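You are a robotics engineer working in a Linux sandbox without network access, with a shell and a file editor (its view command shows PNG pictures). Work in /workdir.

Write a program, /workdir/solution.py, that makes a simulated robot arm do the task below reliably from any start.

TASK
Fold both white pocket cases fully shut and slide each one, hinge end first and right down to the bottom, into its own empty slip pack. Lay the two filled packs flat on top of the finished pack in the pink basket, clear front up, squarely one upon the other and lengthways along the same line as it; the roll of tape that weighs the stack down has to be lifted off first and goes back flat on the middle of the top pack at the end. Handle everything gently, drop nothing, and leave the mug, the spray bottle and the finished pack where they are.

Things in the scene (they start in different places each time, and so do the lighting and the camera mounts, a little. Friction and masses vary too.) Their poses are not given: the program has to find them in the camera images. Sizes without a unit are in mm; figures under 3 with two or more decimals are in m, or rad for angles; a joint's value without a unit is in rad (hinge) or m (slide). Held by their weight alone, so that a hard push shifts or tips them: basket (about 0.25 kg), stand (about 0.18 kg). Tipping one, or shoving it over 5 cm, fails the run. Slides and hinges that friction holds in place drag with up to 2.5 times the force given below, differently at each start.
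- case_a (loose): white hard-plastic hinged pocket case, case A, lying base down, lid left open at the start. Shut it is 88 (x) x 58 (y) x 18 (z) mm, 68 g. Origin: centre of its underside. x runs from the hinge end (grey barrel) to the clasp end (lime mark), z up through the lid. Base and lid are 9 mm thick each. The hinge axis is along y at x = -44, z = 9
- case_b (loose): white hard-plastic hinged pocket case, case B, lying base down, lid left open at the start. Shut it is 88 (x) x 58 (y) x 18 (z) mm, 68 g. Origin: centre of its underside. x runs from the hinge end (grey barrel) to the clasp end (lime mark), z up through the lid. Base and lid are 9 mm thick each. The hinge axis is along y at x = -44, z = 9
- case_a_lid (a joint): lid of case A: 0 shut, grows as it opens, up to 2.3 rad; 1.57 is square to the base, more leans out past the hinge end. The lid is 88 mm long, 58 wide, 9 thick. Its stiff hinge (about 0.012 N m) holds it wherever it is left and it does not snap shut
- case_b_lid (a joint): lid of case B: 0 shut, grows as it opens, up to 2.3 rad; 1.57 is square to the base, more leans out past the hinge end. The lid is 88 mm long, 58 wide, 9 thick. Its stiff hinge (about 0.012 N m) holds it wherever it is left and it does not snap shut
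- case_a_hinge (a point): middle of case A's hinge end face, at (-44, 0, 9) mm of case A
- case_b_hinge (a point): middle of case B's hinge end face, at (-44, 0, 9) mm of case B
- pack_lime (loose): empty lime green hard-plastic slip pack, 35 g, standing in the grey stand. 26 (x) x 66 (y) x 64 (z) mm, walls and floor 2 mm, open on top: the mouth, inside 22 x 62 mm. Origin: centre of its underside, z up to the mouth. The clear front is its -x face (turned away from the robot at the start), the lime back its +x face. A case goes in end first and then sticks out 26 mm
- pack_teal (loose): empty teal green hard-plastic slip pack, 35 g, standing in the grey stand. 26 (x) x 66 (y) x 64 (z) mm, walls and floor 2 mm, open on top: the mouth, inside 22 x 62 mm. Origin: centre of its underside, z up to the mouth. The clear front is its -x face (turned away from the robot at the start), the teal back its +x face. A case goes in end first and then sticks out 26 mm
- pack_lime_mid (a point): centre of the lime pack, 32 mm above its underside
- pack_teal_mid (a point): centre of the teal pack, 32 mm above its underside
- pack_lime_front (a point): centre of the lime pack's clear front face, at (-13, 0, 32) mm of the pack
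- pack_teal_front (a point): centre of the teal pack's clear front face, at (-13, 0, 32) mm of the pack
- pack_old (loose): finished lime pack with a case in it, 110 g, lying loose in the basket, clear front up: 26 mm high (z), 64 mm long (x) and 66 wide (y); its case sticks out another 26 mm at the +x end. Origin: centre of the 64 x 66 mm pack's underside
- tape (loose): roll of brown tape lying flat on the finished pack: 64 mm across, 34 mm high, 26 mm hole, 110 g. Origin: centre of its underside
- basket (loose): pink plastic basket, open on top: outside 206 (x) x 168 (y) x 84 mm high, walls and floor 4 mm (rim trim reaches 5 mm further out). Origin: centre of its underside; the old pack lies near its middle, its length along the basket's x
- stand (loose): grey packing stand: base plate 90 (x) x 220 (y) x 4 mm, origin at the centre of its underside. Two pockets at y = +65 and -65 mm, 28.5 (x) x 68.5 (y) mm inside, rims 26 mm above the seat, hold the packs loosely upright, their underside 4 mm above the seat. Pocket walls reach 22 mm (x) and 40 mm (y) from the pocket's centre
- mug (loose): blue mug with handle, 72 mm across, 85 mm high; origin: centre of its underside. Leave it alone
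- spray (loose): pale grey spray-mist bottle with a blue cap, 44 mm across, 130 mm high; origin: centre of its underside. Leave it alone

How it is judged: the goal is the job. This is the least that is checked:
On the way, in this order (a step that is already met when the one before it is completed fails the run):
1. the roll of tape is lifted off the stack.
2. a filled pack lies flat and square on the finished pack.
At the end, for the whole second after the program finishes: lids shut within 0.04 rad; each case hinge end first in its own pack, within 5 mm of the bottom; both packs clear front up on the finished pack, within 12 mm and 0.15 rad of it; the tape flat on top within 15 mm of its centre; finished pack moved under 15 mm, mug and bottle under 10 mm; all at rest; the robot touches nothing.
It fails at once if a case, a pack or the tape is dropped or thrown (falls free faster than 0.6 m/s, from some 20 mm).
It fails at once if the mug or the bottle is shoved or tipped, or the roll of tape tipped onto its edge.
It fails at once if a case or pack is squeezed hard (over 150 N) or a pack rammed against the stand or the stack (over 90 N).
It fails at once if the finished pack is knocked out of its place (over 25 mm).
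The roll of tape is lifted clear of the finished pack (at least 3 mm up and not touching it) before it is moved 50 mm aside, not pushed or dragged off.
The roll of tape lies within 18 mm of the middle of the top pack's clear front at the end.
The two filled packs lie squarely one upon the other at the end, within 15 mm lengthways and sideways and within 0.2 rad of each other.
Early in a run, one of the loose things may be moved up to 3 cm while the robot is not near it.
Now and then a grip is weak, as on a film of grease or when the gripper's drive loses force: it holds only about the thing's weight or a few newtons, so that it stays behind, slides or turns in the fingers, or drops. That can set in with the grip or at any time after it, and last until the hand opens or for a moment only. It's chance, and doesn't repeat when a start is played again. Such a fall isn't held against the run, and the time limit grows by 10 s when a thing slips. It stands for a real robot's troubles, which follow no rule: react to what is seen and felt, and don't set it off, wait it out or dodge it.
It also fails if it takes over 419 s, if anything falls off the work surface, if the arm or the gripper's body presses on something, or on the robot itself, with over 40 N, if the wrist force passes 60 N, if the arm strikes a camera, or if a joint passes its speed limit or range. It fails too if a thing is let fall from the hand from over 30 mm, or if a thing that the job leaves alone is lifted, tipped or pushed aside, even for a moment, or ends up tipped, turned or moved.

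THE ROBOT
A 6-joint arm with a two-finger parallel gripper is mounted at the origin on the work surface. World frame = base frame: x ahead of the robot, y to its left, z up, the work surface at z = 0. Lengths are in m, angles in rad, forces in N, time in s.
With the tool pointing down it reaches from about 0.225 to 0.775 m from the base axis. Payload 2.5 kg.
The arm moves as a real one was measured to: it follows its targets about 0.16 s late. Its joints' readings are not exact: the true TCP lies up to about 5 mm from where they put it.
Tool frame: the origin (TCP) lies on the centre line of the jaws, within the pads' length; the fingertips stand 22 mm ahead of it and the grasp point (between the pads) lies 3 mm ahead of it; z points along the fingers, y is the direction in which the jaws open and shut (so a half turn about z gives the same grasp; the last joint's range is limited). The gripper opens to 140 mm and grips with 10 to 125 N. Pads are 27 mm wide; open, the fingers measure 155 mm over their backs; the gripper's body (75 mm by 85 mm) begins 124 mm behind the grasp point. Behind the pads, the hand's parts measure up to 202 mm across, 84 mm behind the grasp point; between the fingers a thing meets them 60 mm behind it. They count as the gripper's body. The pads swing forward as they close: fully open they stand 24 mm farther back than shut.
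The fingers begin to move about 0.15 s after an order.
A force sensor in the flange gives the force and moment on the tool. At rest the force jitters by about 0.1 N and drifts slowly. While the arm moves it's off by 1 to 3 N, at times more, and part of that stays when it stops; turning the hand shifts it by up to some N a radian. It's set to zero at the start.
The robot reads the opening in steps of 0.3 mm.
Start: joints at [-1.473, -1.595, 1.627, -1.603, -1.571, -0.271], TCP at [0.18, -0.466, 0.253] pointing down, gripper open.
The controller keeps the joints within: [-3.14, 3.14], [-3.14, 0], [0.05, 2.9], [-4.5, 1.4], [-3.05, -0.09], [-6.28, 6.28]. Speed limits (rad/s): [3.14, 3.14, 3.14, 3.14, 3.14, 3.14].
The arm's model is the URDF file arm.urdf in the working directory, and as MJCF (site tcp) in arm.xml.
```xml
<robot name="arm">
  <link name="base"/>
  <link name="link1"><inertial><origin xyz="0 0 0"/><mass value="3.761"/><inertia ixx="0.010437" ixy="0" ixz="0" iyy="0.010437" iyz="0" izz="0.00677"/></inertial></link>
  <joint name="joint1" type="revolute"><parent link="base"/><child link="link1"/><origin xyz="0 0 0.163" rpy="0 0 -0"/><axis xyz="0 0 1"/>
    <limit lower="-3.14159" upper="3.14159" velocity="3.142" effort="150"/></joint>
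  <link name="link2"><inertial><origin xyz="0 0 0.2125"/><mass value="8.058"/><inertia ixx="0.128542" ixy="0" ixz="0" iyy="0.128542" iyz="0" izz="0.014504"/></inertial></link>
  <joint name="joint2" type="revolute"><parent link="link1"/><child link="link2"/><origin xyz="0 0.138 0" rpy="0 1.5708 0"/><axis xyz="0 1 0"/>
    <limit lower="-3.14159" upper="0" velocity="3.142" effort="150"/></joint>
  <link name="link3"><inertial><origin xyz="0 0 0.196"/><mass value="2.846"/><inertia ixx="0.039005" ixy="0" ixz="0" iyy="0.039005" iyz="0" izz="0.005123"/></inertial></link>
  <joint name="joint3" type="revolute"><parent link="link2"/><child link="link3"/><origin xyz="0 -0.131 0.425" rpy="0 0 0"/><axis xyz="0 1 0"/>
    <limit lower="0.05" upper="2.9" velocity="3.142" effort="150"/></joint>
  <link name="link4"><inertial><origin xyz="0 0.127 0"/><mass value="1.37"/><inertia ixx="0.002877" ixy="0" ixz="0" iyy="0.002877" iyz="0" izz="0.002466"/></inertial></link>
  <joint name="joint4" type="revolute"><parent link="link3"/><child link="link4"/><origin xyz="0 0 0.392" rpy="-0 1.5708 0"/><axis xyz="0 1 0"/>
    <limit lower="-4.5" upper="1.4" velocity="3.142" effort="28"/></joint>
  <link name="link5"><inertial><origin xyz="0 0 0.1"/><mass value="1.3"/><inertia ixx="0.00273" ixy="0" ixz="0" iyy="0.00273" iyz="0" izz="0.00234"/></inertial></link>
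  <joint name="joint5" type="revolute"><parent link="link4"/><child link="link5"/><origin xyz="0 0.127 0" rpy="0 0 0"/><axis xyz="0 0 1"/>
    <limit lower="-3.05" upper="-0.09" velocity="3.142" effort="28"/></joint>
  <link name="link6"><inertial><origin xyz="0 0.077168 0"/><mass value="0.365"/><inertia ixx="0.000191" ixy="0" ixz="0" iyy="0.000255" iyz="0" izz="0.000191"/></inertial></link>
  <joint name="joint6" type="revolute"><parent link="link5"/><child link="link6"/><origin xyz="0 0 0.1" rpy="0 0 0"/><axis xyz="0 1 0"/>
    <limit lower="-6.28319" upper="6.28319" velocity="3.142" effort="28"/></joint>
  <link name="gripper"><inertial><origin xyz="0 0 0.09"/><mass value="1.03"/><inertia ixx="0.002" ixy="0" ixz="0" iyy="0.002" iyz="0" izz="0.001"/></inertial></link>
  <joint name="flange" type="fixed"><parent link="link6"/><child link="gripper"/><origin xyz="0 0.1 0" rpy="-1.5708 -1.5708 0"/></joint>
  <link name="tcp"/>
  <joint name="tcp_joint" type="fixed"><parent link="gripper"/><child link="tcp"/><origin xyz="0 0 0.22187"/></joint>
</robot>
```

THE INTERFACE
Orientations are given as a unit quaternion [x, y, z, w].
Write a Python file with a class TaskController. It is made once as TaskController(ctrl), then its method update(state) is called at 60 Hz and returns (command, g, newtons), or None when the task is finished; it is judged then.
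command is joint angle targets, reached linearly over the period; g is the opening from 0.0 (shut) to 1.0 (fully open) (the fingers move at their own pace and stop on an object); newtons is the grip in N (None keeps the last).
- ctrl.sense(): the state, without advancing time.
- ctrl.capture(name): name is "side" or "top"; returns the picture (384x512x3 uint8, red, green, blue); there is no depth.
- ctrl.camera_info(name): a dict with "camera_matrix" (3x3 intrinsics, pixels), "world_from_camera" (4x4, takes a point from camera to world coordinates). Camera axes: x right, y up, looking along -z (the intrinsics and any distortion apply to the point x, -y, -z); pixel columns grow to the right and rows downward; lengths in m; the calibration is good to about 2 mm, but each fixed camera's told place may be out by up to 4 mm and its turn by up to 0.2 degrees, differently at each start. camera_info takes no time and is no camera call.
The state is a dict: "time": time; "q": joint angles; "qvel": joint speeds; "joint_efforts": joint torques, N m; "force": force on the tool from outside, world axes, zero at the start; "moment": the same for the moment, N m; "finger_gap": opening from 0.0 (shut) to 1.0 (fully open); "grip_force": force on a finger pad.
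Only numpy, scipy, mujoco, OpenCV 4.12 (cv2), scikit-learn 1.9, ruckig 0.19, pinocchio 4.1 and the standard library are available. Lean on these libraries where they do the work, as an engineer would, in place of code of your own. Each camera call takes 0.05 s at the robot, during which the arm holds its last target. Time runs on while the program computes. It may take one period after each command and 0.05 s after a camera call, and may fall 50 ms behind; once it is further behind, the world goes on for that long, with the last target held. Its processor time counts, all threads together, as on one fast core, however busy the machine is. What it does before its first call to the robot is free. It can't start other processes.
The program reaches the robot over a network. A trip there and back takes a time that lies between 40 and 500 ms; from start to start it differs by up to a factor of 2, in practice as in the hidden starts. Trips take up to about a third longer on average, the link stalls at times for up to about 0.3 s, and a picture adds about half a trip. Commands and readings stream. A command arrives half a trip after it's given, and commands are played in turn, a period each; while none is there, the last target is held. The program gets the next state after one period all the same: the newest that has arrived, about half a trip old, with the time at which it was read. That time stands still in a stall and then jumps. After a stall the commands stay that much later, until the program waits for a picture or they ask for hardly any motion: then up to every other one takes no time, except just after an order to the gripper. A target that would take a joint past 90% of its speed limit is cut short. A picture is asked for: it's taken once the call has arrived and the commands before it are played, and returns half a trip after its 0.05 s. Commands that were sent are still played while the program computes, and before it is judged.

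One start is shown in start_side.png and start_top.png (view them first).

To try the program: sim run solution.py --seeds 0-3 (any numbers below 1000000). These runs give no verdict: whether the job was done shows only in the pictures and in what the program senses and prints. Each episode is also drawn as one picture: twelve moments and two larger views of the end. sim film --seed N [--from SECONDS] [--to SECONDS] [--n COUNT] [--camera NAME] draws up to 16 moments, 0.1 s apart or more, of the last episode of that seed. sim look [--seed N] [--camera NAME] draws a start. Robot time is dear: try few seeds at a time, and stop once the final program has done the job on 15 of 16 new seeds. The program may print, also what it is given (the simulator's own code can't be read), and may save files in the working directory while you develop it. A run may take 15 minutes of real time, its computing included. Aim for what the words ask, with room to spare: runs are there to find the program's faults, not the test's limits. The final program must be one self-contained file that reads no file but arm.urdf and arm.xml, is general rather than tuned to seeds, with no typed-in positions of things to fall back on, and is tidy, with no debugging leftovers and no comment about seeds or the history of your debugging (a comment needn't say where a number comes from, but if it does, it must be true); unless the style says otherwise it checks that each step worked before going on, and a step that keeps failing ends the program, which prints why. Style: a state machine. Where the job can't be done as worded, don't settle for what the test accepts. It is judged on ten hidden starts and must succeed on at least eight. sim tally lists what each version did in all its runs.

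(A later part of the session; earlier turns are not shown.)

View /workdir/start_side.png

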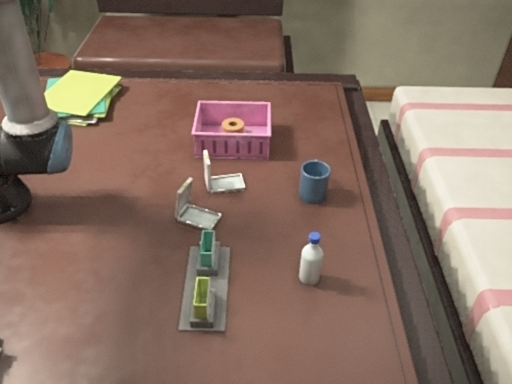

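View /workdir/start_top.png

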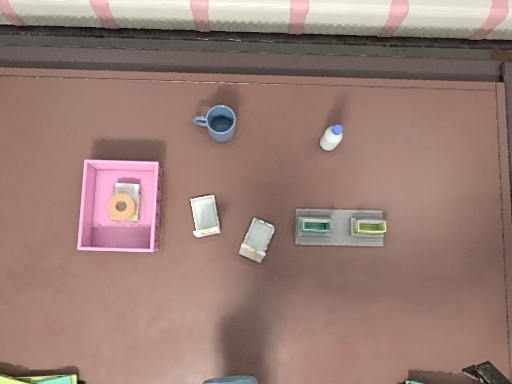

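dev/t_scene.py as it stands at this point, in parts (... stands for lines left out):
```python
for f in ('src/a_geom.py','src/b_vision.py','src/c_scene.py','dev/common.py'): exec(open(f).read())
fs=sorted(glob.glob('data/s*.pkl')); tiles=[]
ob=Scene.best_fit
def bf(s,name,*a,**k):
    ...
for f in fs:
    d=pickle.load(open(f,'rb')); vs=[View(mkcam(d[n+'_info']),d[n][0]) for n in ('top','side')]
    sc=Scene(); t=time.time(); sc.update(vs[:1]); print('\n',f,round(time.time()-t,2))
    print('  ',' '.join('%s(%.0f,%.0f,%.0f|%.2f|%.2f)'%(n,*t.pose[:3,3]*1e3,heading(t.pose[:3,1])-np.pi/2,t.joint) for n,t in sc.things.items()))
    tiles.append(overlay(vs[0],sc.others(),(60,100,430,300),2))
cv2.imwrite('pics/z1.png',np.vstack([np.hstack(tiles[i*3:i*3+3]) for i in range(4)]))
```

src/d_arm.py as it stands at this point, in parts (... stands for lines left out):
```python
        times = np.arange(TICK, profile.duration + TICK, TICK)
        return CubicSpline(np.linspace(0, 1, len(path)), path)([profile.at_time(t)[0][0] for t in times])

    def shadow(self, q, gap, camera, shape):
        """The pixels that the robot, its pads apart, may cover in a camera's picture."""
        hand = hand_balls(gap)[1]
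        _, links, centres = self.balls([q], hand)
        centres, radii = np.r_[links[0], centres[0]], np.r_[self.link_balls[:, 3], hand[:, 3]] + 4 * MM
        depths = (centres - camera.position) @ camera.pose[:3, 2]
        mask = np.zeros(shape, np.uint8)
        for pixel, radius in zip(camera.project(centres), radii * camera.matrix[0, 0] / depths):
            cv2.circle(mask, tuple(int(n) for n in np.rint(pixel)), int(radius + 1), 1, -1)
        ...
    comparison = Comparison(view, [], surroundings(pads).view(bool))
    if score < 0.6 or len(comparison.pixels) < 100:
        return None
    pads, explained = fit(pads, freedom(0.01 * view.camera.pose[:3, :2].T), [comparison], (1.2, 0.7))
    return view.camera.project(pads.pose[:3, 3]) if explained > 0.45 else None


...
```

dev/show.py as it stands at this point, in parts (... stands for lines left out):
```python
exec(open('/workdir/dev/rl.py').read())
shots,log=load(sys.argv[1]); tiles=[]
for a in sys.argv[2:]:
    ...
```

```bash
cd /workdir; python - <<'E'
exec(open('dev/ed.py').read())
# ---- shapes
sub('a_geom.py','''               rectangle((0, -11, 9), (44, 11, 18), 0, 1, "clasp"))
CASE_SHUT = box((-44, -29, 0), (44, 29, 18))
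''','''               rectangle((0, -9, 9), (44, 9, 16), 0, 1, "clasp"))
CASE_SHUT = box((-44, -29, 0), (44, 29, 18), rectangle((0, -9, 2), (44, 9, 16), 0, 1, "clasp"),
                rectangle((18, -29, 0), (44, 29, 18), 2, -1, "outside the pack"))
''')
sub('a_geom.py','''POCKETS = ''','''PACK_WITH_WINDOW = Solid([
    *(rectangle((-13, -33, 0), (13, 33, 64), *face, face) for face in ((0, 1), (1, -1), (1, 1), (2, -1))),
    *(rectangle((-13, -31 * side, 2), (11, -31 * side, 64), 1, side, "inner wall") for side in (-1, 1)),
    *(rectangle((-13, y, 14), (13, y + 2, 64), 0, -1, "edge") for y in (-33, 31)),
    *(rectangle((x, y, 0), (x + dx, y + dy, 64), 2, 1, "rim")
      for x, y, dx, dy in ((-13, -33, 26, 2), (-13, 31, 26, 2), (-13, -33, 2, 66), (11, -33, 2, 66))),
    rectangle((11, -31, 2), (11, 31, 64), 0, -1, "inner back"), rectangle((-13, -33, 0), (13, 33, 14), 0, -1, "band")])
POCKETS = ''')
sub('a_geom.py','return [(PACK, self.pose), (CASE_SHUT','return [(PACK_WITH_WINDOW, self.pose), (CASE_SHUT')
# ---- comparison: gain over the surroundings alone
sub('b_vision.py','''        self.basis = gradients(self.backdrop.copy().draw(thing).coverage(), self.blur, self.pixels)
''','''        canvas = self.backdrop.copy().draw(thing) if thing else self.backdrop
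        self.basis = gradients(canvas.coverage(), self.blur, self.pixels)
''')
sub('b_vision.py','''        self.explained = 1 - squares.sum() / np.sum(seen ** 2)
        return misfit
''','''        return misfit

    def unexplained(self, thing):
        """The strength of the edges that are left over with the thing, or with None, drawn in."""
        return float(np.sum(self.match(thing, FINE) ** 2))
''')
sub('b_vision.py','''class Comparison:''','''FINE = 0.7


class Fit(NamedTuple):
    """A fitted thing, and the edges it explains beyond its surroundings: in all, and as a share."""
    thing: Thing
    gain: float
    share: float


class Comparison:''')
sub('b_vision.py','blurs=(2.0, 1.2, 0.7)','blurs=(2.0, 1.2, FINE)')
between('b_vision.py','''    for comparison in comparisons:
        comparison.match(thing, blurs[-1])''','def search(','''    before, after = (np.array([c.unexplained(drawn) for c in comparisons]) for drawn in (None, thing))
    return Fit(thing, (before - after).sum(), 1 - after.sum() / before.sum())


def best_fit(guesses, ways, views, context):
    comparisons = [Comparison(view, context, view.outline(*guesses, grow=Comparison.MARGIN)) for view in views]
    return max((fit(guess, ways, comparisons) for guess in guesses), key=lambda result: result.gain)


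''')
sub('b_vision.py','''    def within(self''','''    def share_of(self, colour, point, radius=1):
        """The share of the pixels around a point that have a colour."""
        column, row = np.clip(np.rint(self.camera.project(point)).astype(int), radius, np.array(self.shape[::-1]) - 1)
        return float(self.colours[colour][row - radius:row + radius + 1, column - radius:column + radius + 1].mean())

    def facing(self, point, normal):
        """How squarely a face is seen: 1 head on, 0 edge on or from behind."""
        sight = self.camera.position - point
        return max(float(normal @ sight / np.linalg.norm(sight)), 0.0)

    def within(self''')
sub('b_vision.py','''"not pink": ~pink,''','''"not pink": ~pink,
                "clasp": (redness < 0.02) & (yellowness > 0.06),''')
sub('a_geom.py','from itertools import product\n','from itertools import product\nfrom typing import NamedTuple\n')
sub('d_arm.py','''    pads, explained = fit(pads, freedom(0.01 * view.camera.pose[:3, :2].T), [comparison], (1.2, 0.7))
    return view.camera.project(pads.pose[:3, 3]) if explained > 0.45 else None''','''    pads, _, share = fit(pads, freedom(0.01 * view.camera.pose[:3, :2].T), [comparison], (1.2, FINE))
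    return view.camera.project(pads.pose[:3, 3]) if share > 0.45 else None''')
E
cat > src/c_scene.py <<'E'


# ---------------------------------------------------------------- the scene

CASES, PACKS = ("case A", "case B"), ("lime", "teal")
PACK_THICKNESS = 26 * MM
PACK_MIDDLE = np.array([0, 0, 32]) * MM
PACK_MOUTH = np.array([0, 0, 64]) * MM
CLASP = np.array([44, 0, 9]) * MM
PLATE = 4 * MM          # thickness of the basket's floor and of the stand's plate
LEVELS = (0.0, 18 * MM, 26 * MM, *(PLATE + PACK_THICKNESS * np.arange(4)))
FRONT_UP = turn(np.pi / 2 * Y)
JOINT_DOUBT = {"case": 0.4, "filled pack": 4 * MM}
CONVINCING = 0.35       # share of the edges that a thing has to explain where it is expected


def sliding(thing, tilt=0.0):
    """How a fit may move a thing that rests on something level or, given a `tilt`, leans on something."""
    shifts, turns = [0.01 * X, 0.01 * Y], [0.15 * Z] * (thing.kind != "tape" or abs(upward(thing)[2]) < 0.9)
    if tilt:
        shifts, turns = [*shifts, 0.04 * tilt * Z], [*turns, tilt * X, tilt * Y]
    return freedom(shifts, turns, JOINT_DOUBT.get(thing.kind, 0.0))


def upward(thing):
    """The world's vertical in the thing's own axes."""
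    return thing.pose[2, :3]


def bottom(thing):
    return thing.corners()[:, 2].min()


def spun(thing, angles):
    return [thing.at(turned_about(thing.pose, thing.centre(), angle * Z)) for angle in angles]


def placed(thing, point, level):
    """The thing with its centre over a point, resting at a level."""
    return thing.at(shifted(thing.pose, point - thing.centre())).resting(level)


def all_round(count, span=2 * np.pi):
    return np.arange(count) * span / count


def workspace(points):
    """The part of the work surface in front of the robot on which the job is laid out."""
    x, y = points[..., 0], points[..., 1]
    return (x > 0.3) & (x < 0.87) & (np.abs(y) < 0.52)


def ways_to_lie(kind):
    """The attitudes in which a thing can come to rest."""
    flat, on_side, on_end = (frame(rotation=turn(np.pi / 2 * axis)) for axis in (0 * Z, X, Y))
    if kind == "case":
        return ([Thing(kind, flat, lid) for lid in (0.0, 0.5, 1.2, 1.6, 2.0)]
                + [Thing(kind, on_side, lid) for lid in (0.0, 0.6)] + [Thing(kind, on_end)])
    if kind == "tape":
        return [Thing(kind, flat), Thing(kind, on_side)]
    if kind == "pack":
        return [Thing(kind, pose) for pose in (flat, on_side, on_end)]
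    return [Thing(kind, flat), *(Thing(kind, pose, room) for pose in (on_side, on_end) for room in (0.0, 0.025))]


def colour_vote(views, thing, colour, point, normal):
    """Positive if a face of the thing is seen to have a colour at a point, negative if it is seen not to."""
    point, normal = apply(thing.pose, point), thing.pose[:3, :3] @ normal
    return sum(max(view.facing(point, normal) - 0.12, 0.0) * (min(3 * view.share_of(colour, point), 1.0) - 0.5)
               for view in views)


def clasp_vote(views, case):
    """Positive if the lime mark is at the end of a shut case at which it is expected."""
    return colour_vote(views, case, "clasp", CLASP, X) - colour_vote(views, case, "clasp", CASE_HINGE, -X)


def end_for_end(case):
    return case.at(case.pose @ frame(rotation=turn(np.pi * Z)))


class Scene:
    """Where the things are, kept up to date from the pictures.  `lost` names those that may have fallen."""

    def __init__(self):
        self.things, self.last_seen, self.lost = {}, {}, set()
        self.views = []

    def __getitem__(self, name):
        return self.things[name]

    def others(self, *names):
        return [thing for name, thing in self.things.items() if name not in names and name not in self.lost]

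    def neighbours(self, thing, name):
        return [other for other in self.others(name) if other.distance(thing.centre()) < 0.13]

    def expect(self, name, thing):
        self.things[name] = thing
        self.last_seen.pop(name, None)

    # -- finding things

    def survey(self, views):
        """The first look, from above only: the cameras do not agree with each other yet."""
        self.things.clear()
        self.last_seen.clear()
        self.update(views[:1])
        self.views = views

    def update(self, views):
        """Finds anew every thing whose part of the top picture has changed."""
        top = views[0]
        self.earlier, self.views = (self.views or views)[0], views
        self.on_table = workspace(top.camera.point_at(np.dstack(np.indices(top.shape)[::-1]), 0.0)) & ~top.hidden
        first = not self.things
        finders = {"basket": self.find_basket, "stand": self.find_stand, "mug": self.find_mug,
                   "spray": self.find_spray, "old": self.find_old_pack, **dict.fromkeys(PACKS, self.find_pack),
                   "tape": self.find_tape, **dict.fromkeys(CASES, self.find_case)}
        for name, finder in finders.items():
            if (first or name in self.things) and name not in self.lost and self.changed(name):
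                thing = finder(name)
                if thing:
                    self.things[name], self.last_seen[name] = thing, top
                else:
                    self.lost.add(name)
        for name in finders:
            if name in self.lost:
                self.find_lost(name)
                self.lost.remove(name)

    def changes(self, earlier):
        return np.abs(self.views[0].channels - earlier.channels).max(2) > 22

    def changed(self, name):
        return (name not in self.last_seen
                or np.count_nonzero(self.changes(self.last_seen[name]) & self.views[0].outline(self[name], grow=2)) > 8)

    def still_there(self, name, views, pads):
        thing = self[name]
        seen = best_fit([thing], sliding(thing), views, [*self.neighbours(thing, name), pads])
        print(f"          still {seen.share:.2f} {((seen.thing.centre() - thing.centre()) / MM).round(1)}")
        return seen.share > 0.2 and np.linalg.norm(seen.thing.centre() - thing.centre()) < 5 * MM

    def evidence(self, colour, covering=()):
        top = self.views[0]
        evidence = np.where(top.colours[colour] & self.on_table, 1.0, -1.0)
        evidence[top.hidden | top.outline(*covering)] = 0
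        return evidence

    def spots(self, name, mask, smallest, height):
        found = [self.views[0].camera.point_at(pixel, height) for pixel in blobs(mask & self.on_table, smallest)]
        if not found:
            raise StepFailed(f"cannot see the {name}")
        return found

    def refine(self, name, guesses, tilt=0.0):
        return best_fit(guesses, sliding(guesses[0], tilt), self.views, self.neighbours(guesses[0], name))

    def follow(self, name):
        """The thing near where it is expected, or None if it is not there."""
        thing = self[name]
        seen = self.refine(name, [thing], 0.05 * (np.abs(upward(thing)).max() < 0.9999))
        return seen.thing if seen.share > CONVINCING else None

    def find_large(self, name, colour, spot, angles):
        guesses = spun(Thing(name, frame(spot * (1, 1, 0))), angles)
        _, share, thing = search(self.views[0], self.evidence(colour), guesses, 25)[0]
        if share < 0.3:
            raise StepFailed(f"cannot make out the {name}")
        return thing

    def find_basket(self, name):
        spot = self.spots(name, self.views[0].colours["pink"], 1500, 0.04)[0]
        return self.refine(name, [self.find_large(name, "pink", spot, all_round(24, np.pi))]).thing

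    def find_stand(self, name):
        colours = self.views[0].colours
        spot = self[name].centre() if name in self.things else self.spots(name, colours["plain"], 1500, 0.0)[0]
        stand = self.find_large(name, "plain", spot, all_round(36, np.pi) - np.pi / 2)
        if name in self.things:
            if np.abs(stand.corners() - self[name].corners()).max() < 8 * MM:
                stand = self[name]
            for pack in filter(self.in_stand, PACKS):
                self.expect(pack, self[pack].at(stand.pose @ np.linalg.inv(self[name].pose) @ self[pack].pose))
        return self.refine(name, [stand]).thing

    def find_mug(self, name):
        spot = self.spots(name, self.views[0].colours["blue"], 200, 0.05)[0]
        return self.find_large(name, "plain", spot, all_round(12))

    def find_spray(self, name):
        top = self.views[0]
        spot = self.spots(name, top.colours["blue"] & ~top.outline(self["mug"], grow=6), 25, 0.125)[0]
        return self.find_large(name, "plain", spot, [0.0])

    def find_old_pack(self, name):
        if name in self.things and any(self.in_basket(pack) or pack in self.lost for pack in PACKS):
            return self[name]
        top, basket = self.views[0], self["basket"]
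        flat = placed(Thing("filled pack", frame(rotation=basket.pose[:3, :3] @ FRONT_UP)), basket.centre(), PLATE)
        evidence = np.where(top.colours["orange"], 0.0, self.evidence("not pink"))
        guesses = [search(top, evidence, spun(flat, end + np.linspace(-0.4, 0.4, 9)), 18)[0][2] for end in (0, np.pi)]
        under_tape = cv2.dilate(top.colours["orange"].view(np.uint8), np.ones((5, 5))).view(bool)
        seen = best_fit(guesses, sliding(flat)[:3], [View(top.camera, top.picture, under_tape)], [basket])
        return seen.thing

    def find_pack(self, name):
        top = self.views[0]
        if name not in self.things:
            spot = self.spots(name, top.colours[name] & top.outline(self["stand"], grow=8), 30, 0.04)[0]
            seats = [self["stand"].pose @ frame((0, y * MM, PLATE), turn(np.pi * Z)) for y in POCKETS]
            self.things[name] = Thing("pack", min(seats, key=lambda pose: np.linalg.norm(pose[:3, 3] - spot)))
        stack = self.stack()
        if stack[:1] == [name] and (len(stack) == 2 or self.lost & set(PACKS)):
            return self[name]
        if self.in_stand(name):
            seen = self.refine(name, [self[name]])
            return seen.thing if seen.share > CONVINCING else None
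        return self.follow(name)

    def find_tape(self, name):
        return self.follow(name) if name in self.things else None

    def find_case(self, name):
        if name not in self.things:
            return None
        guesses = spun(self[name], np.linspace(-0.45, 0.45, 7))
        _, share, guess = search(self.views[0], self.evidence("pale", self.others(name)), guesses, 18)[0]
        if share > 0.6 and np.abs(guess.corners() - self[name].corners()).max() > 5 * MM:
            self.things[name] = guess
        return self.follow(name)

    def find_lost(self, name):
        """Searches the whole table, in every attitude, for a thing that is not where it was expected."""
        top, known = self.views[0], self.things.get(name)
        if name in CASES and known and self.fell_into_pack(name):
            return
        kinds = ["tape"] if name == "tape" else ["case"] if name in CASES else sorted({known.kind, "pack"})
        if name == "tape":
            own, evidence = top.colours["orange"], self.evidence("orange")
        else:
            solid = ~(top.colours["table"] | top.colours["pink"]) & self.on_table
            taken = top.outline(*self.others(name), grow=1)
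            own = solid & (~taken | self.changes(self.earlier))
            evidence = np.where(own, 1.0, np.where(solid, 0.0, -1.0))
        own = cv2.morphologyEx(own.view(np.uint8), cv2.MORPH_OPEN, np.ones((3, 3))).view(bool)
        results = [self.refine(name, [known])] if known else []
        spots = [top.camera.point_at(pixel, 0.02) for pixel in blobs(own & self.on_table, 120)]
        for spot in spots[:3 if known else 1]:
            found = [entry for kind in kinds for shape in ways_to_lie(kind) for end in (0, np.pi) for entry
                     in search(top, evidence, spun(placed(shape, spot, 0.0), all_round(12, np.pi) + end), 14)[:1]]
            found.sort(key=lambda entry: -entry[0])
            guesses = [self.settled(name, guess) for score, _, guess in found[:6] if score >= 0.75 * found[0][0]]
            for kind in kinds:
                alike = [guess for guess in guesses if guess.kind == kind]
                results += [self.refine(name, alike)] if alike else []
        results = [result for result in results if result.share > 0.15]
        if not results:
            raise StepFailed(f"cannot find the {name}")
        best = max(results, key=lambda result: result.gain)
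        if known:
            level, leaning = (self.refine(name, [best.thing], tilt) for tilt in (0.0, 0.3))
            best = leaning if 1 - leaning.share < 0.8 * (1 - level.share) else level
        self.things[name] = self.right_way_round(name, best.thing, known)
        if known and best.thing.kind != known.kind:
            case = next(case for case in CASES if case not in self.things)
            self.things[case] = Thing("case", known.pose)
            self.lost.add(case)

    def fell_into_pack(self, name):
        for pack in PACKS:
            empty = self[pack]
            if empty.kind == "pack" and upward(empty)[2] > 0.95:
                context = self.neighbours(empty, name)
                seen = best_fit([replace(empty, kind="filled pack")], sliding(empty), self.views,
                                [thing for thing in context if thing is not empty])
                without = best_fit([empty], sliding(empty), self.views, [thing for thing in context if thing is not empty])
                if seen.share > max(without.share, CONVINCING):
                    self.things[pack] = seen.thing
                    self.lost.discard(pack)
                    del self.things[name]
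                    return True
        return False

    def settled(self, name, guess):
        """The guess, moved along the top camera's line of sight to the lowest level at which it can rest."""
        camera, centre = self.views[0].camera, guess.centre()
        for level in sorted(LEVELS):
            thing = placed(guess, camera.point_at(camera.project(centre), centre[2] + level), level)
            if self.could_rest(name, thing):
                return thing
        return guess

    def right_way_round(self, name, thing, known):
        """Settles by colour what the outline leaves open: a pack's clear side, a shut case's clasp end."""
        if name in PACKS:
            vote = (colour_vote(self.views, thing, name, np.array([13, 0, 44]) * MM, X)
                    - colour_vote(self.views, thing, name, np.array([-13, 0, 44]) * MM, -X))
        elif name in CASES and known and thing.joint < 0.12:
            vote = clasp_vote(self.views, thing)
        else:
            return thing
        return thing if vote + 0.01 * thing.pose[:3, 0] @ known.pose[:3, 0] > 0 else end_for_end(thing)

    # -- what the poses mean

    def could_rest(self, name, thing):
        """Whether the thing has something under it and is not inside anything else."""
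        centre, level = thing.centre(), bottom(thing)
        core = np.r_[centre + 0.6 * (thing.corners() - centre), [centre]]
        foot = np.c_[core[:, :2], np.full(len(core), level)]
        others = self.others(name)
        inside = any(other.distance(core).min() < 1 * MM for other in others)
        return not inside and (level < 2 * MM or any(other.distance(foot).min() < 3 * MM for other in others))

    def in_basket(self, name):
        local = apply(np.linalg.inv(self["basket"].pose), self[name].centre())
        return bool(np.all(np.abs(local[:2]) < (0.103, 0.084)))

    def in_stand(self, name):
        if name not in self.things or name not in PACKS or upward(self[name])[2] < 0.95:
            return False
        x, y, z = apply(np.linalg.inv(self["stand"].pose), self[name].pose[:3, 3]) / MM
        return abs(x) < 10 and abs(abs(y) - POCKETS[0]) < 10 and z < 15

    def stack_pose(self, layer):
        """Where a filled pack belongs; layer 0 is the finished pack."""
        return shifted(self["old"].pose, layer * PACK_THICKNESS * Z)

    def stack(self):
        """The filled packs that lie squarely on the finished pack, lowest first."""
        stack = []
        for layer, name in product((1, 2), PACKS):
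            pack, goal = self.things.get(name), self.stack_pose(layer)
            if pack and pack.kind == "filled pack" and name not in self.lost and len(stack) == layer - 1:
                offset = np.linalg.norm(apply(pack.pose, PACK_MIDDLE) - apply(goal, PACK_MIDDLE))
                twist = np.linalg.norm(turn_vector(pack.pose[:3, :3] @ goal[:3, :3].T))
                if offset < 6 * MM and twist < 0.08 and pack.joint < 4.5 * MM:
                    stack.append(name)
        return stack

    def grid(self, near, height):
        """Points in easy reach, those nearest to `near` first."""
        points = np.array([(x, y, height) for x in np.arange(0.38, 0.7, 0.02) for y in np.arange(-0.44, 0.45, 0.02)])
        points = points[np.linalg.norm(points[:, :2], axis=1) < 0.7]
        return points[np.argsort(np.linalg.norm((points - near)[:, :2], axis=1))]

    def free_spots(self, near, clearance, *ignoring):
        """Points of bare table that both cameras see."""
        (top, side), points = self.views, self.grid(near, 0.0)
        for thing in self.others(*ignoring):
            points = points[thing.distance(points) > clearance + 0.03 * (thing.kind in ("mug", "spray"))]
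        bare = top.colours["table"] | top.outline(*self.others(), grow=4)
        bare = cv2.morphologyEx(bare.view(np.uint8), cv2.MORPH_CLOSE, np.ones((3, 3)))
        points = top.within(points, bare & ~top.hidden, 17)
        return side.within(points, ~(side.outline(*self.others(*ignoring)) | side.hidden), 2)

    def spots_before_bare_table(self, near, height):
        """Points in the air behind which both cameras see only the table."""
        points = self.grid(near, height)
        points = points[np.linalg.norm(points[:, :2], axis=1) > 0.46]
        for view in self.views:
            points = view.within(points, ~view.outline(*self.others()), 15)
            points = points[workspace(view.camera.point_at(view.camera.project(points), 0.0))]
        return points
E
python - <<'E'
exec(open('/workdir/dev/ed.py').read())
sub('e_ctrl.py','''HOVER = 8 * MM          # and it is looked at again this far above where it goes
GRIP_FORCE = {"tape": 22, "shut case": 45, "filled pack": 30, "pack": 25}''','''HOVER = 18 * MM         # and it is looked at again this far above where it goes
STANDOFF = 3.5 * MM     # the last stretch down to a surface is done by feel
GRIP_FORCE = {"tape": 20, "shut case": 40, "filled pack": 24, "pack": 20}''')
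between('e_ctrl.py','class Fetch:','def width_between','''class Carry:
    """A planned carry: the paths to a thing and up with it, the thing in the tool frame, and where it is to go."""
    name: str
    there: list
    up: np.ndarray
    load: Thing
    width: float
    goal: np.ndarray
    hover: float


''')
sub('e_ctrl.py','''@dataclass(frozen=True, eq=False)
class Carry''','''@dataclass(eq=False)
class Carry''')
between('e_ctrl.py','    def grip(self','    def release(','''    def grip(self, width, newtons):
        """Closes on something of a known width, again if the grip is felt to be weak."""
        self.newtons = newtons
        yield from self.settle()
        for _ in range(3):
            yield from self.fingers(width - 14 * MM)
            yield from self.wait(0.15)
            if abs(self.felt_gap() - width + 1 * MM) > 4 * MM:
                raise StepFailed(f"the fingers stopped at {self.felt_gap() / MM:.0f} mm, not {width / MM:.0f} mm")
            if self.state["grip_force"] > 0.5 * newtons:
                self.held_width = self.felt_gap()
                return
            yield from self.release()
        raise StepFailed("the grip stays weak")

''')
sub('e_ctrl.py','self.felt_gap() < self.held_width - 6 * MM:\n            raise Slipped("it fell out of the fingers")','self.felt_gap() < self.held_width - 5 * MM:\n            self.held_width = None\n            raise Slipped("it slid out of the fingers")')
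between('e_ctrl.py','    def look(self):\n        """Takes','    def park(','''    def holding(self):
        return self.felt_gap() > self.gap + 2 * MM

    def pads(self):
        return Thing("pads", self.pose(), self.felt_gap())

    def look(self, at=None):
        """Takes pictures with the arm at rest, but none in which the arm would hide the thing looked at."""
        yield from self.wait(0.3)
        views = []
        for name, camera in zip(self.CAMERAS, self.cameras):
            view = View(camera, np.zeros((*PICTURE_SHAPE, 3)), self.arm.shadow(self.q, self.felt_gap(), camera))
            if not at or name == "side" or view.hidden[view.outline(at)].mean() < 0.6:
                views.append(View(camera, self.ctrl.capture(name), view.hidden))
        yield from self.tick()
        return views

''')
sub('d_arm.py','def shadow(self, q, gap, camera, shape):','def shadow(self, q, gap, camera):')
sub('d_arm.py','mask = np.zeros(shape, np.uint8)','mask = np.zeros(PICTURE_SHAPE, np.uint8)')
sub('a_geom.py','X, Y, Z = np.eye(3)','PICTURE_SHAPE = (384, 512)\nX, Y, Z = np.eye(3)')
sub('b_vision.py','''        self.channels = picture.astype(np.float32) @ self.BRIGHTNESS_AND_HUE.T
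''','''
    @cached_property
    def channels(self):
        return self.picture.astype(np.float32) @ self.BRIGHTNESS_AND_HUE.T
''')
between('e_ctrl.py','class TaskController:',None,'''def first_plan(plan, options):
    reason = NoPath("there is no room")
    for option in options:
        try:
            return plan(*option)
        except NoPath as problem:
            reason = problem
    raise reason


def difference(a, b):
    """How far the corners of a thing lie from those of the same thing at another pose."""
    return np.linalg.norm(a.corners() - b.corners(), axis=1).max()


class TaskController:
    """Each state is a generator method that returns the next state and its arguments."""
    TRIES, FAILURES = 5, 12

    def __init__(self, ctrl):
        self.robot, self.scene = Robot(ctrl), Scene()
        self.arm = self.robot.arm
        self.carry = None
        self.felt_shut = set()
        self.machine = self.run()

    def update(self, state):
        self.robot.feel(state)
        try:
            next(self.machine)
        except StopIteration:
            return None
        return self.robot.command()

    def say(self, text):
        print(f"{self.robot.state['time']:6.1f} s  {text}")

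    def run(self):
        state, arguments = self.calibrate, ()
        tries, failures, problem = Counter(), 0, "it does not come out right"
        while state:
            title = " ".join((state.__name__.replace("_", " "), *arguments))
            if state not in (self.look, self.let_go):
                tries[title] += 1
                if tries[title] > self.TRIES:
                    return self.say(f"giving up on '{title}': {problem}")
                self.say(title)
            try:
                state, *arguments = yield from state(*arguments)
            except StepFailed as failure:
                failures, problem = failures + 1, failure
                self.say(f"'{title}' failed: {problem}")
                if failures > self.FAILURES:
                    return self.say("giving up: too many steps have failed")
                if state != self.calibrate:
                    state = self.put_back if self.carry and state != self.put_back else self.let_go
                arguments = ()

    # -- states

    def calibrate(self):
        """Shows the pads to the cameras over the work, and touches the table."""
        robot, scene, arm = self.robot, self.scene, self.arm
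        if robot.gap < JAW_SPAN:
            yield from robot.park(scene.others())
        scene.survey((yield from robot.look()))
        cases = np.mean([scene[name].centre() for name in CASES], axis=0)
        robot.gap = 0.0

        def clear_pose(point, lean):
            pose = hand_pose(point, 0, lean)
            arm.check([arm.solve(pose, robot.park_q)], robot.gap, scene.others(), margin=0.035)
            arm.route(robot.park_q, pose, robot.gap, scene.others(), lowest=0.15)
            return pose

        poses = [first_plan(clear_pose, product(scene.spots_before_bare_table(near, 0.15), [-0.95]))
                 for near in (scene["stand"].centre(), cases, scene["basket"].centre())]
        low = first_plan(clear_pose, product(scene.free_spots(cases, 0.06) + 0.034 * Z, (0.7, 0.5, 0.3)))
        sightings, touches = [], []
        for pose in (*poses, low):
            yield from robot.follow(*arm.route(robot.q, pose, robot.gap, scene.others(), lowest=0.15))
            if pose is low:
                if not (yield from robot.touch(0.018, lead=0.9 * MM)):
                    raise StepFailed("the table was not felt")
                touches.append((robot.q, Thing("pads", np.eye(4)).corners()))
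                yield from robot.shift(0.01 * Z)
            for i, view in enumerate((yield from robot.look())):
                pixel = sight_pads(view, robot.pads())
                if pixel is not None:
                    sightings.append((i, robot.q, pixel))
        if min(sum(i == camera for i, _, _ in sightings) for camera in (0, 1)) < 2:
            raise StepFailed("the cameras do not see the pads")
        offsets, cameras, misfit = calibrated(arm, robot.cameras, sightings, touches)
        if misfit > 1.5:
            raise StepFailed("the sightings of the pads disagree")
        arm.offsets, robot.cameras = offsets, cameras
        self.say(f"{len(sightings)} sightings agree to {misfit:.1f} pixels")
        scene.recalibrate(cameras[0])
        return (self.look,)

    def look(self):
        """Finds everything with the arm out of the way, and decides what is to be done next."""
        robot, scene = self.robot, self.scene
        yield from robot.park(scene.others())
        scene.update((yield from robot.look()))
        stack = scene.stack()
        if len(stack) == 2:
            if np.linalg.norm(scene["tape"].pose[:3, 3] - self.tape_place()) > 7 * MM or upward(scene["tape"])[2] < 0.99:
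                return (self.replace_tape,)
            self.say("done")
            return (None,)
        if scene.in_basket("tape"):
            return (self.lift_tape,)
        cases = [name for name in CASES if name in scene.things]
        for name in cases:
            ajar = scene[name].joint > (0.1 if name in self.felt_shut else 0.025)
            if upward(scene[name])[2] < 0.99:
                return (self.squeeze if ajar and abs(upward(scene[name])[1]) > 0.9 else self.lay_out), name
            if ajar:
                return (self.fold_lid if scene[name].joint > 1.0 else self.press_lid), name
        if cases:
            pack = next(name for name in PACKS if scene[name].kind == "pack")
            return (self.insert, cases[0], pack) if upward(scene[pack])[2] > 0.97 else (self.lay_out, pack)
        name = min((name for name in PACKS if name not in stack), key=lambda name: (
            -bottom(scene[name]) * scene.in_basket(name), scene.in_stand(name), -scene[name].centre()[1]))
        pack = scene[name]
        pack_in_the_way = any(scene.in_basket(other) for other in PACKS if other not in (name, *stack))
        if upward(pack)[0] > -0.8 or pack_in_the_way:
            return self.lay_out, name
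        if pack.joint > 3.5 * MM:
            return (self.lay_out if scene.in_basket(name) else self.squeeze), name
        return self.stack_pack, name

    def lift_tape(self):
        scene = self.scene
        spots = [spot for spot in scene.free_spots(scene["basket"].centre(), 0.075, "tape")
                 if all(scene[name].distance(spot) > 0.14 for name in CASES if name in scene.things)]
        yield from self.transfer("tape", scene["tape"], self.tape_options(spots[:6]))
        return (self.look,)

    def replace_tape(self):
        yield from self.transfer("tape", self.scene["tape"], self.tape_options([self.tape_place()]))
        return (self.look,)

    def fold_lid(self, name):
        """Holds the lid by its sides and swings it about the hinge, so that the light case cannot skid."""
        robot, scene, arm = self.robot, self.scene, self.arm
        case = scene[name]
        hinge, along, axis = apply(case.pose, CASE_HINGE), case.pose[:3, 0], case.pose[:3, 1]
        lid, width = case.parts()[1][1], 58 * MM

        def plan(swing, lean):
            pick = nearest_half_turn(hand_pose(apply(lid, (0.033, 0, 0.0135)), heading(along), lean))
            paths = arm.route(robot.q, pick, width + CLEARANCE, scene.others(), lowest=0.15)
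            arc = arm.through(paths[-1][-1], [shifted(turned_about(pick, hinge, s * swing * axis), s * 1.5 * MM * Z)
                                              for s in np.linspace(0, 1, 13)[1:]])
            arm.check(arc, width + CLEARANCE, scene.others(name))
            return paths, arc, arm.straight(arc[-1], shifted(arm.pose(arc[-1]), 0.05 * Z)), swing

        swings = [case.joint - rest for rest in (0.7, 0.85, 1.0, 1.2, 1.4) if case.joint - rest > 0.1]
        paths, arc, away, swing = first_plan(plan, [(swing, bias - swing / 2) for swing in swings
                                                    for bias in (0.05, 0.2, 0.35, -0.1, -0.3)])
        yield from self.approach(name, paths, width + CLEARANCE)
        yield from robot.grip(width, 12)
        yield from robot.follow(arc, speed=0.07, guard=15)
        scene.expect(name, replace(case, joint=case.joint - swing))
        yield from robot.release()
        yield from robot.follow(away, speed=0.2)
        views = yield from robot.look(scene[name])
        seen = best_fit([scene[name]], sliding(case), views, [*scene.neighbours(case, name), robot.pads()])
        if seen.share < CONVINCING or seen.thing.joint > 1.0:
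            return (self.look,)
        scene.expect(name, seen.thing)
        return self.press_lid, name

    def press_lid(self, name):
        """Pushes the lid shut with the fingertips and feels that it is down."""
        robot, scene = self.robot, self.scene
        case = scene[name]
        along = case.pose[:3, 0]

        def pushing(angle):
            contact = apply(replace(case, joint=angle).parts()[1][1], (0.032, 0, 0.018))
            return nearest_half_turn(hand_pose(contact - PAD.high[0] * along + fingertip_reach(0.0) * Z, heading(along)))

        start, *arc = (pushing(angle) for angle in np.linspace(case.joint + 0.2, 0.04, 12))
        paths = self.arm.route(robot.q, start, 0.0, scene.others(), lowest=0.13)
        arc = self.arm.through(paths[-1][-1], arc)
        self.arm.check(arc, 0.0, scene.others(name))
        robot.gap = 0.0
        yield from robot.follow(*paths, speed=0.3)
        yield from robot.follow(arc, speed=0.05, guard=10)
        touched = yield from robot.touch(7 * MM)
        proud = robot.pose()[2, 3] - fingertip_reach(0.0) - CASE_SHUT.high[2] - case.pose[2, 3]
        scene.expect(name, replace(case, joint=0.0))
        if not touched or proud > 2 * MM:
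            raise StepFailed("the lid did not come down on the base")
        self.say(f"lid is down to {proud / MM:.1f} mm")
        self.felt_shut.add(name)
        return (self.look,)

    def insert(self, name, pack_name):
        """Picks a case up by its clasp end, turns it upright and slides it into a pack."""
        robot, scene = self.robot, self.scene
        case, pack = Thing("shut case", scene[name].pose), scene[pack_name]
        mouth, down = apply(pack.pose, PACK_MOUTH)[2], -pack.pose[:3, 2]
        goals = [end.pose @ CASE_IN_PACK for end in (pack, end_for_end(pack))]
        goals.sort(key=lambda goal: goal[:3, 2] @ goal[:3, 3])
        options = [(goal, case.pose[:3, 1], lean, bottom(case) + 2 * MM, mouth + 2.5 * MM)
                   for goal in goals for lean in (0.72, 0.62, 0.8, 0.52)]
        depth, hover = 62 * MM, 10 * MM
        try:
            carry = self.plan_carry(name, case, options, depth + hover)
        except NoPath:
            return self.lay_out, name
        yield from self.fetch(carry)
        above = case.at(shifted(carry.goal, -(depth + hover) * down))
        for _ in range(4):
            views = yield from self.inspect(exactly=True)
            error = difference(self.held(), above)
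            self.say(f"case was {error / MM:.1f} mm off, clasp {clasp_vote(views, self.held()):.2f}")
            if clasp_vote(views, self.held()) < -0.3:
                scene.expect(name, end_for_end(scene[name]))
                carry.load = end_for_end(carry.load)
                raise StepFailed("the case is the wrong way round")
            if error > 6 * MM:
                yield from robot.shift(0.01 * Z)
            yield from robot.move(self.tool_for(above.pose))
            if error < 2.5 * MM:
                break
        else:
            raise StepFailed("the case does not keep still in the fingers")
        for miss in 1.5 * MM * np.array([0 * X, X, -X, Y, -Y]):
            yield from robot.move(shifted(self.tool_for(above.pose), (hover - 2 * MM) * down + miss), 0.04)
            if not (yield from robot.touch(5 * MM, lead=1 * MM)):
                break
            self.say("the case caught on the rim")
            yield from robot.shift(-4 * MM * down)
        else:
            raise StepFailed("the case does not enter the pack")
        room = min(bottom(self.held()) - carry.goal[2, 3] + 44 * MM, bottom(robot.pads()) - mouth)
        yield from robot.shift((room - 2 * MM) * down, 0.03, guard=8)
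        touched = yield from robot.touch(6 * MM)
        self.say(f"bottom {touched} {(self.held().pose[2, 3] - carry.goal[2, 3]) / MM:.1f} mm")
        yield from robot.release()
        self.carry = None
        del scene.things[name]
        scene.expect(pack_name, Thing("filled pack", pack.pose))
        return (self.look,)

    def lay_out(self, name):
        """Sets a thing down on free table, turned a step nearer to the way it is needed."""
        scene, thing = self.scene, self.scene[name]
        if name in CASES:
            thing, up, near = Thing("shut case", thing.pose), Z * np.sign(upward(thing)[2] or 1), (0.5, 0.03, 0)
        else:
            lying_well = thing.kind == "filled pack" and upward(thing)[0] < 0.7 and abs(upward(thing)[1]) < 0.7
            up, near = -X if lying_well else Z, (0.59, -0.06, 0)
        jaw = Y if abs(upward(thing)[1]) < 0.7 else X
        floor = bottom(thing) + (27 * MM if scene.in_stand(name) else 3 * MM)
        turning = abs(upward(thing) @ up) < 0.7
        leans = (0.68, 0.58, 0.48, -0.68, -0.58, -0.48, 0.85, -0.85) if turning else (0.0, 0.3, -0.3, 0.55, -0.55)
        goals = []
        for spot, side in product(scene.free_spots(np.array(near), 0.075, name)[:30:2], (1, -1)):
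            sideways = side * turn(heading(spot) * Z) @ Y
            rotation = Rotation.align_vectors([Z, sideways], [up, jaw])[0].as_matrix()
            if name not in CASES or rotation[:, 0] @ spot > -0.1:
                goals.append(placed(thing.at(frame(rotation=rotation)), spot, 0.0).pose)
        goals.sort(key=lambda goal: np.linalg.norm(turn_vector(goal[:3, :3] @ thing.pose[:3, :3].T)) > 2.3)
        options = [(goal, thing.pose[:3, :3] @ jaw, lean, floor, 3 * MM) for goal in goals for lean in leans]
        yield from self.transfer(name, thing, options, LIFT + 0.022 * scene.in_stand(name))
        return (self.look,)

    def stack_pack(self, name):
        """Takes a pack that lies front up from above and lays it on the stack."""
        scene = self.scene
        pack, goal = scene[name], scene.stack_pose(len(scene.stack()) + 1)
        floors = [bottom(thing) + 4 * MM for thing in (pack, pack.at(goal))]
        try:
            yield from self.transfer(name, pack, [(goal, pack.pose[:3, 1], lean, *floors) for lean in (0, 0.3, -0.3)])
        except NoPath:
            if self.carry:
                raise
            return self.lay_out, name
        return (self.look,)

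    def squeeze(self, name):
        """Pinches a lying pack endways to push its case home, or shuts a case that lies on its side."""
        robot, scene, thing = self.robot, self.scene, self.scene[name]
        home, jaw = replace(thing, joint=0.0), thing.pose[:3, 2]
        floor = bottom(thing) + 4 * MM
        pick, width = grasp(home, home.pose, jaw, 0.0, floor, floor)
        extent = thing.corners() @ jaw
        pick = nearest_half_turn(shifted(pick, ((extent.min() + extent.max()) / 2 - pick[:3, 3] @ jaw) * jaw))
        gap = min(np.ptp(extent) + CLEARANCE, JAW_SPAN)
        yield from self.approach(name, self.arm.route(robot.q, pick, gap, scene.others(), lowest=0.15), gap)
        scene.expect(name, placed(home, pick[:3, 3], bottom(thing)))
        yield from robot.grip(width, 15)
        yield from robot.release()
        return (self.look,)

    def put_back(self):
        """After a failure with something still in the fingers: lowers it to where it came from."""
        robot, scene, carry = self.robot, self.scene, self.carry
        yield from robot.wait(0.4)
        if not robot.holding():
            return (self.let_go,)
        start = scene[carry.name].pose
        if np.linalg.norm((self.held().pose - start)[:2, 3]) > 0.03:
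            if np.linalg.norm((self.held().pose - carry.goal)[:2, 3]) < 0.01 and carry.name in CASES:
                yield from robot.move(self.tool_for(shifted(carry.goal, carry.hover * Z)), 0.04, guard=10)
            above = self.tool_for(shifted(start, (HOVER + 0.022 * scene.in_stand(carry.name)) * Z))
            yield from robot.follow(*self.arm.route(robot.q, above, carry.width, scene.others(carry.name), carry.load),
                                    speed=0.25)
        yield from self.set_down(start)
        return (self.look,)

    def let_go(self):
        """After a failure: frees the fingers."""
        robot, carry = self.robot, self.carry
        if carry:
            self.scene.lost.add(carry.name)
            self.felt_shut.discard(carry.name)
        self.carry = robot.held_width = None
        if carry or robot.holding():
            yield from robot.fingers(min(robot.felt_gap() + CLEARANCE + 14 * MM * (not robot.holding()), JAW_SPAN))
        self.scene.last_seen.clear()
        return (self.look,)

    # -- parts of states

    def tape_place(self):
        return apply(self.scene[self.scene.stack()[-1]].pose, PACK_MIDDLE) + PACK_THICKNESS / 2 * Z

    def tape_options(self, places):
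        tape = self.scene["tape"]
        axis = tape.pose[:3, 2]
        if axis[2] > 0.99:
            ways = [(turn(angle * Z) @ self.scene["basket"].pose[:3, 0], 0.0) for angle in np.pi / 4 * np.array([0, 2, 1, -1])]
        else:
            jaw, tilt = np.cross(Z, axis) / np.linalg.norm(np.cross(Z, axis)), np.arccos(axis[2])
            ways = [(jaw, share * tilt) for share in (0.5, 0.8, 0.2, 0.0)]
        level = Rotation.align_vectors([Z], [axis])[0].as_matrix() @ tape.pose[:3, :3]
        return [(frame(place, level), jaw, lean, bottom(tape) + 5 * MM, place[2] + 5 * MM)
                for place in places for jaw, lean in ways]

    def held(self):
        return self.carry.load.at(self.robot.pose() @ self.carry.load.pose)

    def tool_for(self, pose):
        return pose @ np.linalg.inv(self.carry.load.pose)

    def approach(self, name, paths, gap):
        """Goes over a thing, makes sure that it has not been moved meanwhile, and goes down to it."""
        robot, scene = self.robot, self.scene
        robot.gap = gap
        yield from robot.follow(*paths[:-1])
        if not scene.still_there(name, (yield from robot.look(scene[name])), robot.pads()):
            raise StepFailed("it is no longer where it was seen")
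        yield from robot.follow(paths[-1], speed=0.15)

    def plan_carry(self, name, thing, options, hover, lift=LIFT):
        """Plans to pick a thing up and bring it to `hover` above a goal.  Options are arguments for `grasp`."""
        robot, scene, arm = self.robot, self.scene, self.arm

        def plan(goal, *how):
            pick, width = grasp(thing, goal, *how)
            pick, gap = nearest_half_turn(pick), width + CLEARANCE
            load = thing.at(np.linalg.inv(pick) @ thing.pose)
            place = goal @ np.linalg.inv(load.pose)
            if place[2, 2] > -0.4:
                raise NoPath("the hand would lie too flat")
            q = arm.solve(pick, robot.q)
            arm.check([q], gap, scene.others())
            arm.check([arm.solve(place, q)], gap, scene.others(name))
            there = arm.route(robot.q, pick, gap, scene.others(), lowest=0.15)
            up = arm.straight(there[-1][-1], shifted(pick, lift * Z))
            arm.route(up[-1], shifted(place, hover * Z), width, scene.others(name), load)
            return Carry(name, there, up, load, width, goal, hover)

        return first_plan(plan, options)

    def fetch(self, carry):
        """Picks a thing up and brings it over its goal."""
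        robot, scene = self.robot, self.scene
        yield from self.approach(carry.name, carry.there, carry.width + CLEARANCE)
        yield from robot.grip(carry.width, GRIP_FORCE[carry.load.kind])
        self.carry, gripped = carry, carry.load
        yield from robot.follow(carry.up, speed=0.06)
        yield from self.inspect()
        if carry.load is not gripped and not scene.in_stand(carry.name):
            raise Slipped("it has moved in the fingers")
        above = self.tool_for(shifted(carry.goal, carry.hover * Z))
        *across, last = self.arm.route(robot.q, above, carry.width, scene.others(carry.name), carry.load)
        yield from robot.follow(*across, speed=0.3)
        yield from robot.follow(last, speed=0.25)

    def inspect(self, exactly=False):
        """Looks at the thing in the hand, and notes its pose there if it has slipped or is wanted `exactly`."""
        robot, carry, thing = self.robot, self.carry, self.held()
        views = yield from robot.look(thing)
        tool = robot.pose()
        across, jaw, along = tool[:3, :3].T
        ways = freedom([5 * MM * across, 5 * MM * along] + [2 * MM * jaw] * (exactly and len(views) > 1), [0.1 * jaw])
        context = [*self.scene.neighbours(thing, carry.name), robot.pads()]
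        seen = best_fit([thing], ways, views, context)
        slipped = seen.share < 0.3 or difference(seen.thing, thing) > 7 * MM
        self.say(f"in hand {seen.share:.2f} {((seen.thing.centre() - thing.centre()) / MM).round(1)} {difference(seen.thing, thing) / MM:.1f} "
                 f"{len(views)} {robot.state['grip_force']:.0f} N {robot.felt_gap() / MM:.1f}")
        if slipped:
            pivot = apply(tool, (fingertip_reach(carry.width) - 10 * MM) * Z)
            guesses = [thing.at(shifted(turned_about(thing.pose, pivot, angle * jaw), -drop * Z))
                       for angle in np.linspace(-1.2, 1.2, 9) for drop in (0.0, 0.012)]
            seen = best_fit([guess for guess in guesses if guess.centre()[2] < thing.centre()[2] + 2 * MM
                             and bottom(guess) > -5 * MM], ways, views, context)
            self.say(f"   again {seen.share:.2f} {((seen.thing.centre() - thing.centre()) / MM).round(1)} {difference(seen.thing, thing) / MM:.1f}")
            if seen.share < 0.15:
                raise Slipped("it cannot be made out in the hand")
        if exactly or difference(seen.thing, thing) > 7 * MM:
            carry.load = seen.thing.at(np.linalg.inv(tool) @ seen.thing.pose)
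        return views

    def set_down(self, goal):
        """Lowers the thing in the hand onto a surface, by feel at the end, and lets it go."""
        robot, carry = self.robot, self.carry
        tool, level = self.tool_for(goal), bottom(carry.load.at(goal))
        standoff = STANDOFF + max(level - bottom(robot.pads().at(tool)), 0.0)
        yield from robot.move(shifted(tool, standoff * Z), 0.03, guard=12)
        touched = yield from robot.touch(STANDOFF + 6 * MM)
        self.say(f"set down {touched} {(self.held().pose[2, 3] - goal[2, 3]) / MM:.1f} mm")
        self.scene.expect(carry.name, self.scene[carry.name].at(goal))
        yield from robot.release()
        self.carry = None

    def transfer(self, name, thing, options, lift=LIFT):
        carry = self.plan_carry(name, thing, options, HOVER, lift)
        yield from self.fetch(carry)
        yield from self.inspect()
        yield from self.set_down(carry.goal)
''')
sub('e_ctrl.py','def width_between_pads','''def nearest_half_turn(pose):
    """Of the two tool poses that give the same grasp, the one nearer to the parked hand."""
    return pose if pose[:3, 1] @ Robot.PARK[:3, 1] >= 0 else pose @ frame(rotation=turn(np.pi * Z))


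def width_between_pads''')
sub('c_scene.py','''    def update(self, views):''','''    def recalibrate(self, camera):
        """Moves everything to where a corrected top camera puts it."""
        for name, thing in self.things.items():
            centre = thing.centre()
            corrected = camera.point_at(self.views[0].camera.project(centre), centre[2])
            self.expect(name, thing.at(shifted(thing.pose, corrected - centre)))

    def update(self, views):''')
s=open('/workdir/dev/hook.py').read()
s=s.replace("_oexp = Scene.best_fit","_oexp = Scene.refine").replace("Scene.best_fit = _bf","Scene.refine = _bf").replace("(name, r[1], ","(name, r[2], ")
a=s.index("    def inspect("); b=s.index("    def update(")
s=s[:a]+'''    def inspect(self, *a, **k):
        name, load = self.carry.name, self.held()
        try: return (yield from super().inspect(*a, **k))
        finally:
            _shots[-1]['before'] = _pk([*self.scene.things.items(), (name, load)])
            _shots[-1]['things'] = _pk([*self.scene.things.items(), (name, self.held()), ('pads', self.robot.pads())])
            _shots[-1]['held'] = name
'''+s[b:]
s=s.replace("r = _oexp(self, name, *a, **k); _fits.append(","r = _oexp(self, name, *a, **k); _fits.append(").replace("; '.join(_fits)))","; '.join(f.replace('|0.000','') for f in _fits)))")
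open('/workdir/dev/hook.py','w').write(s)
E
cat > dev/t_scene.py <<'E'
exec(open('/workdir/dev/rl.py').read())
fs=sorted(glob.glob('data/s*.pkl')); tiles=[]
for f in fs:
    d=pickle.load(open(f,'rb')); vs=[View(mkcam(d[n+'_info']),d[n][0]) for n in ('top','side')]
    sc=Scene(); t=time.time(); sc.survey(vs); print(f[5:8],round(time.time()-t,2),end='')
    print('  ',' '.join('%s(%.0f,%.0f,%.0f|%.2f|%.2f)'%(n,*t.pose[:3,3]*1e3,heading(t.pose[:3,1])-np.pi/2,t.joint) for n,t in sc.things.items() if n in ('old','tape',*CASES)))
    tiles.append(overlay(vs[0],sc.others(),(60,100,430,300),2))
sheet(tiles,3)
E
cat > dev/replay.py <<'E'
exec(open('/workdir/dev/rl.py').read())
shots,log=load(sys.argv[1]); lost=sys.argv[2]=='lost'
ob=Scene.refine
def bf(s,name,*a,**k):
    r=ob(s,name,*a,**k); print('%s %.2f'%(name,r[2]),end='; '); return r
Scene.refine=bf
prev=None
for i,s in enumerate(shots):
    if 'before' not in s or 'held' in s or i==0: continue
    if len(sys.argv)<=3 or str(i) in sys.argv[3:]:
        sc=Scene(); sc.things=things(s,'before'); sc.views=views(prev or s); t=time.time()
        if lost: sc.lost={n for n,th in sc.things.items() if prev and n in things(prev) and (difference(th,things(prev)[n])>.01 if th.kind==things(prev)[n].kind else True)}
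        print(i,sc.lost,end=' ')
        try: sc.update(views(s))
        except StepFailed as e: print('FAIL',e)
        ref=things(s)
        print('\n    %.1fs'%(time.time()-t),{n:(round(difference(th,ref[n])*1e3,1) if n in ref and th.kind==ref[n].kind else th.kind) for n,th in sc.things.items() if n not in ('mug','spray')})
    prev=s
E
sh build.sh; export OMP_NUM_THREADS=1; python dev/t_scene.py; python dev/replay.py 005715 no | sed 's/np.float64//g';python dev/replay.py 005715 lost | sed 's/np.float64//g'
```

```text
5 set() basket 0.58; stand 0.43; lime 0.65; teal 0.65; 5 set() basket 0.58; stand 0.43; lime 0.65; teal 0.65; 
Traceback (most recent call last):
  File "/workdir/dev/t_scene.py", line 5, in <module>
    sc=Scene(); t=time.time(); sc.survey(vs); print(f[5:8],round(time.time()-t,2),end='')
                               ~~~~~~~~~^^^^
  File "/workdir/solution.py", line 627, in survey
    self.update(views[:1])
    ~~~~~~~~~~~^^^^^^^^^^^
  File "/workdir/solution.py", line 655, in update
    self.find_lost(name)
    ~~~~~~~~~~~~~~^^^^^^
  File "/workdir/solution.py", line 783, in find_lost
    results += [self.refine(name, alike)] if alike else []
                ~~~~~~~~~~~^^^^^^^^^^^^^
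  File "/workdir/solution.py", line 684, in refine
    return best_fit(guesses, sliding(guesses[0], tilt), self.views, self.neighbours(guesses[0], name))
                             ~~~~~~~^^^^^^^^^^^^^^^^^^
  File "/workdir/solution.py", line 538, in sliding
    shifts, turns = [0.01 * X, 0.01 * Y], [0.15 * Z] * (thing.kind != "tape" or abs(upward(thing)[2]) < 0.9)
                                          ~~~~~~~~~~~^~~~~~~~~~~~~~~~~~~~~~~~~~~~~~~~~~~~~~~~~~~~~~~~~~~~~~~
TypeError: can't multiply sequence by non-int of type 'numpy.bool'
Traceback (most recent call last):
  File "/workdir/dev/replay.py", line 14, in <module>
    try: sc.update(views(s))
         ~~~~~~~~~^^^^^^^^^^
  File "/workdir/solution.py", line 648, in update
    thing = finder(name)
  File "/workdir/solution.py", line 749, in find_tape
    return self.follow(name) if name in self.things else None
           ~~~~~~~~~~~^^^^^^
  File "/workdir/solution.py", line 689, in follow
    seen = self.refine(name, [thing], 0.05 * (np.abs(upward(thing)).max() < 0.9999))
  File "/workdir/dev/replay.py", line 5, in bf
    r=ob(s,name,*a,**k); print('%s %.2f'%(name,r[2]),end='; '); return r
  File "/workdir/solution.py", line 684, in refine
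    return best_fit(guesses, sliding(guesses[0], tilt), self.views, self.neighbours(guesses[0], name))
                             ~~~~~~~^^^^^^^^^^^^^^^^^^
  File "/workdir/solution.py", line 538, in sliding
    shifts, turns = [0.01 * X, 0.01 * Y], [0.15 * Z] * (thing.kind != "tape" or abs(upward(thing)[2]) < 0.9)
                                          ~~~~~~~~~~~^~~~~~~~~~~~~~~~~~~~~~~~~~~~~~~~~~~~~~~~~~~~~~~~~~~~~~~
TypeError: can't multiply sequence by non-int of type 'numpy.bool'
Traceback (most recent call last):
  File "/workdir/dev/replay.py", line 14, in <module>
    try: sc.update(views(s))
         ~~~~~~~~~^^^^^^^^^^
  File "/workdir/solution.py", line 648, in update
    thing = finder(name)
  File "/workdir/solution.py", line 749, in find_tape
    return self.follow(name) if name in self.things else None
           ~~~~~~~~~~~^^^^^^
  File "/workdir/solution.py", line 689, in follow
    seen = self.refine(name, [thing], 0.05 * (np.abs(upward(thing)).max() < 0.9999))
  File "/workdir/dev/replay.py", line 5, in bf
    r=ob(s,name,*a,**k); print('%s %.2f'%(name,r[2]),end='; '); return r
  File "/workdir/solution.py", line 684, in refine
    return best_fit(guesses, sliding(guesses[0], tilt), self.views, self.neighbours(guesses[0], name))
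                             ~~~~~~~^^^^^^^^^^^^^^^^^^
  File "/workdir/solution.py", line 538, in sliding
    shifts, turns = [0.01 * X, 0.01 * Y], [0.15 * Z] * (thing.kind != "tape" or abs(upward(thing)[2]) < 0.9)
                                          ~~~~~~~~~~~^~~~~~~~~~~~~~~~~~~~~~~~~~~~~~~~~~~~~~~~~~~~~~~~~~~~~~~
TypeError: can't multiply sequence by non-int of type 'numpy.bool'
```

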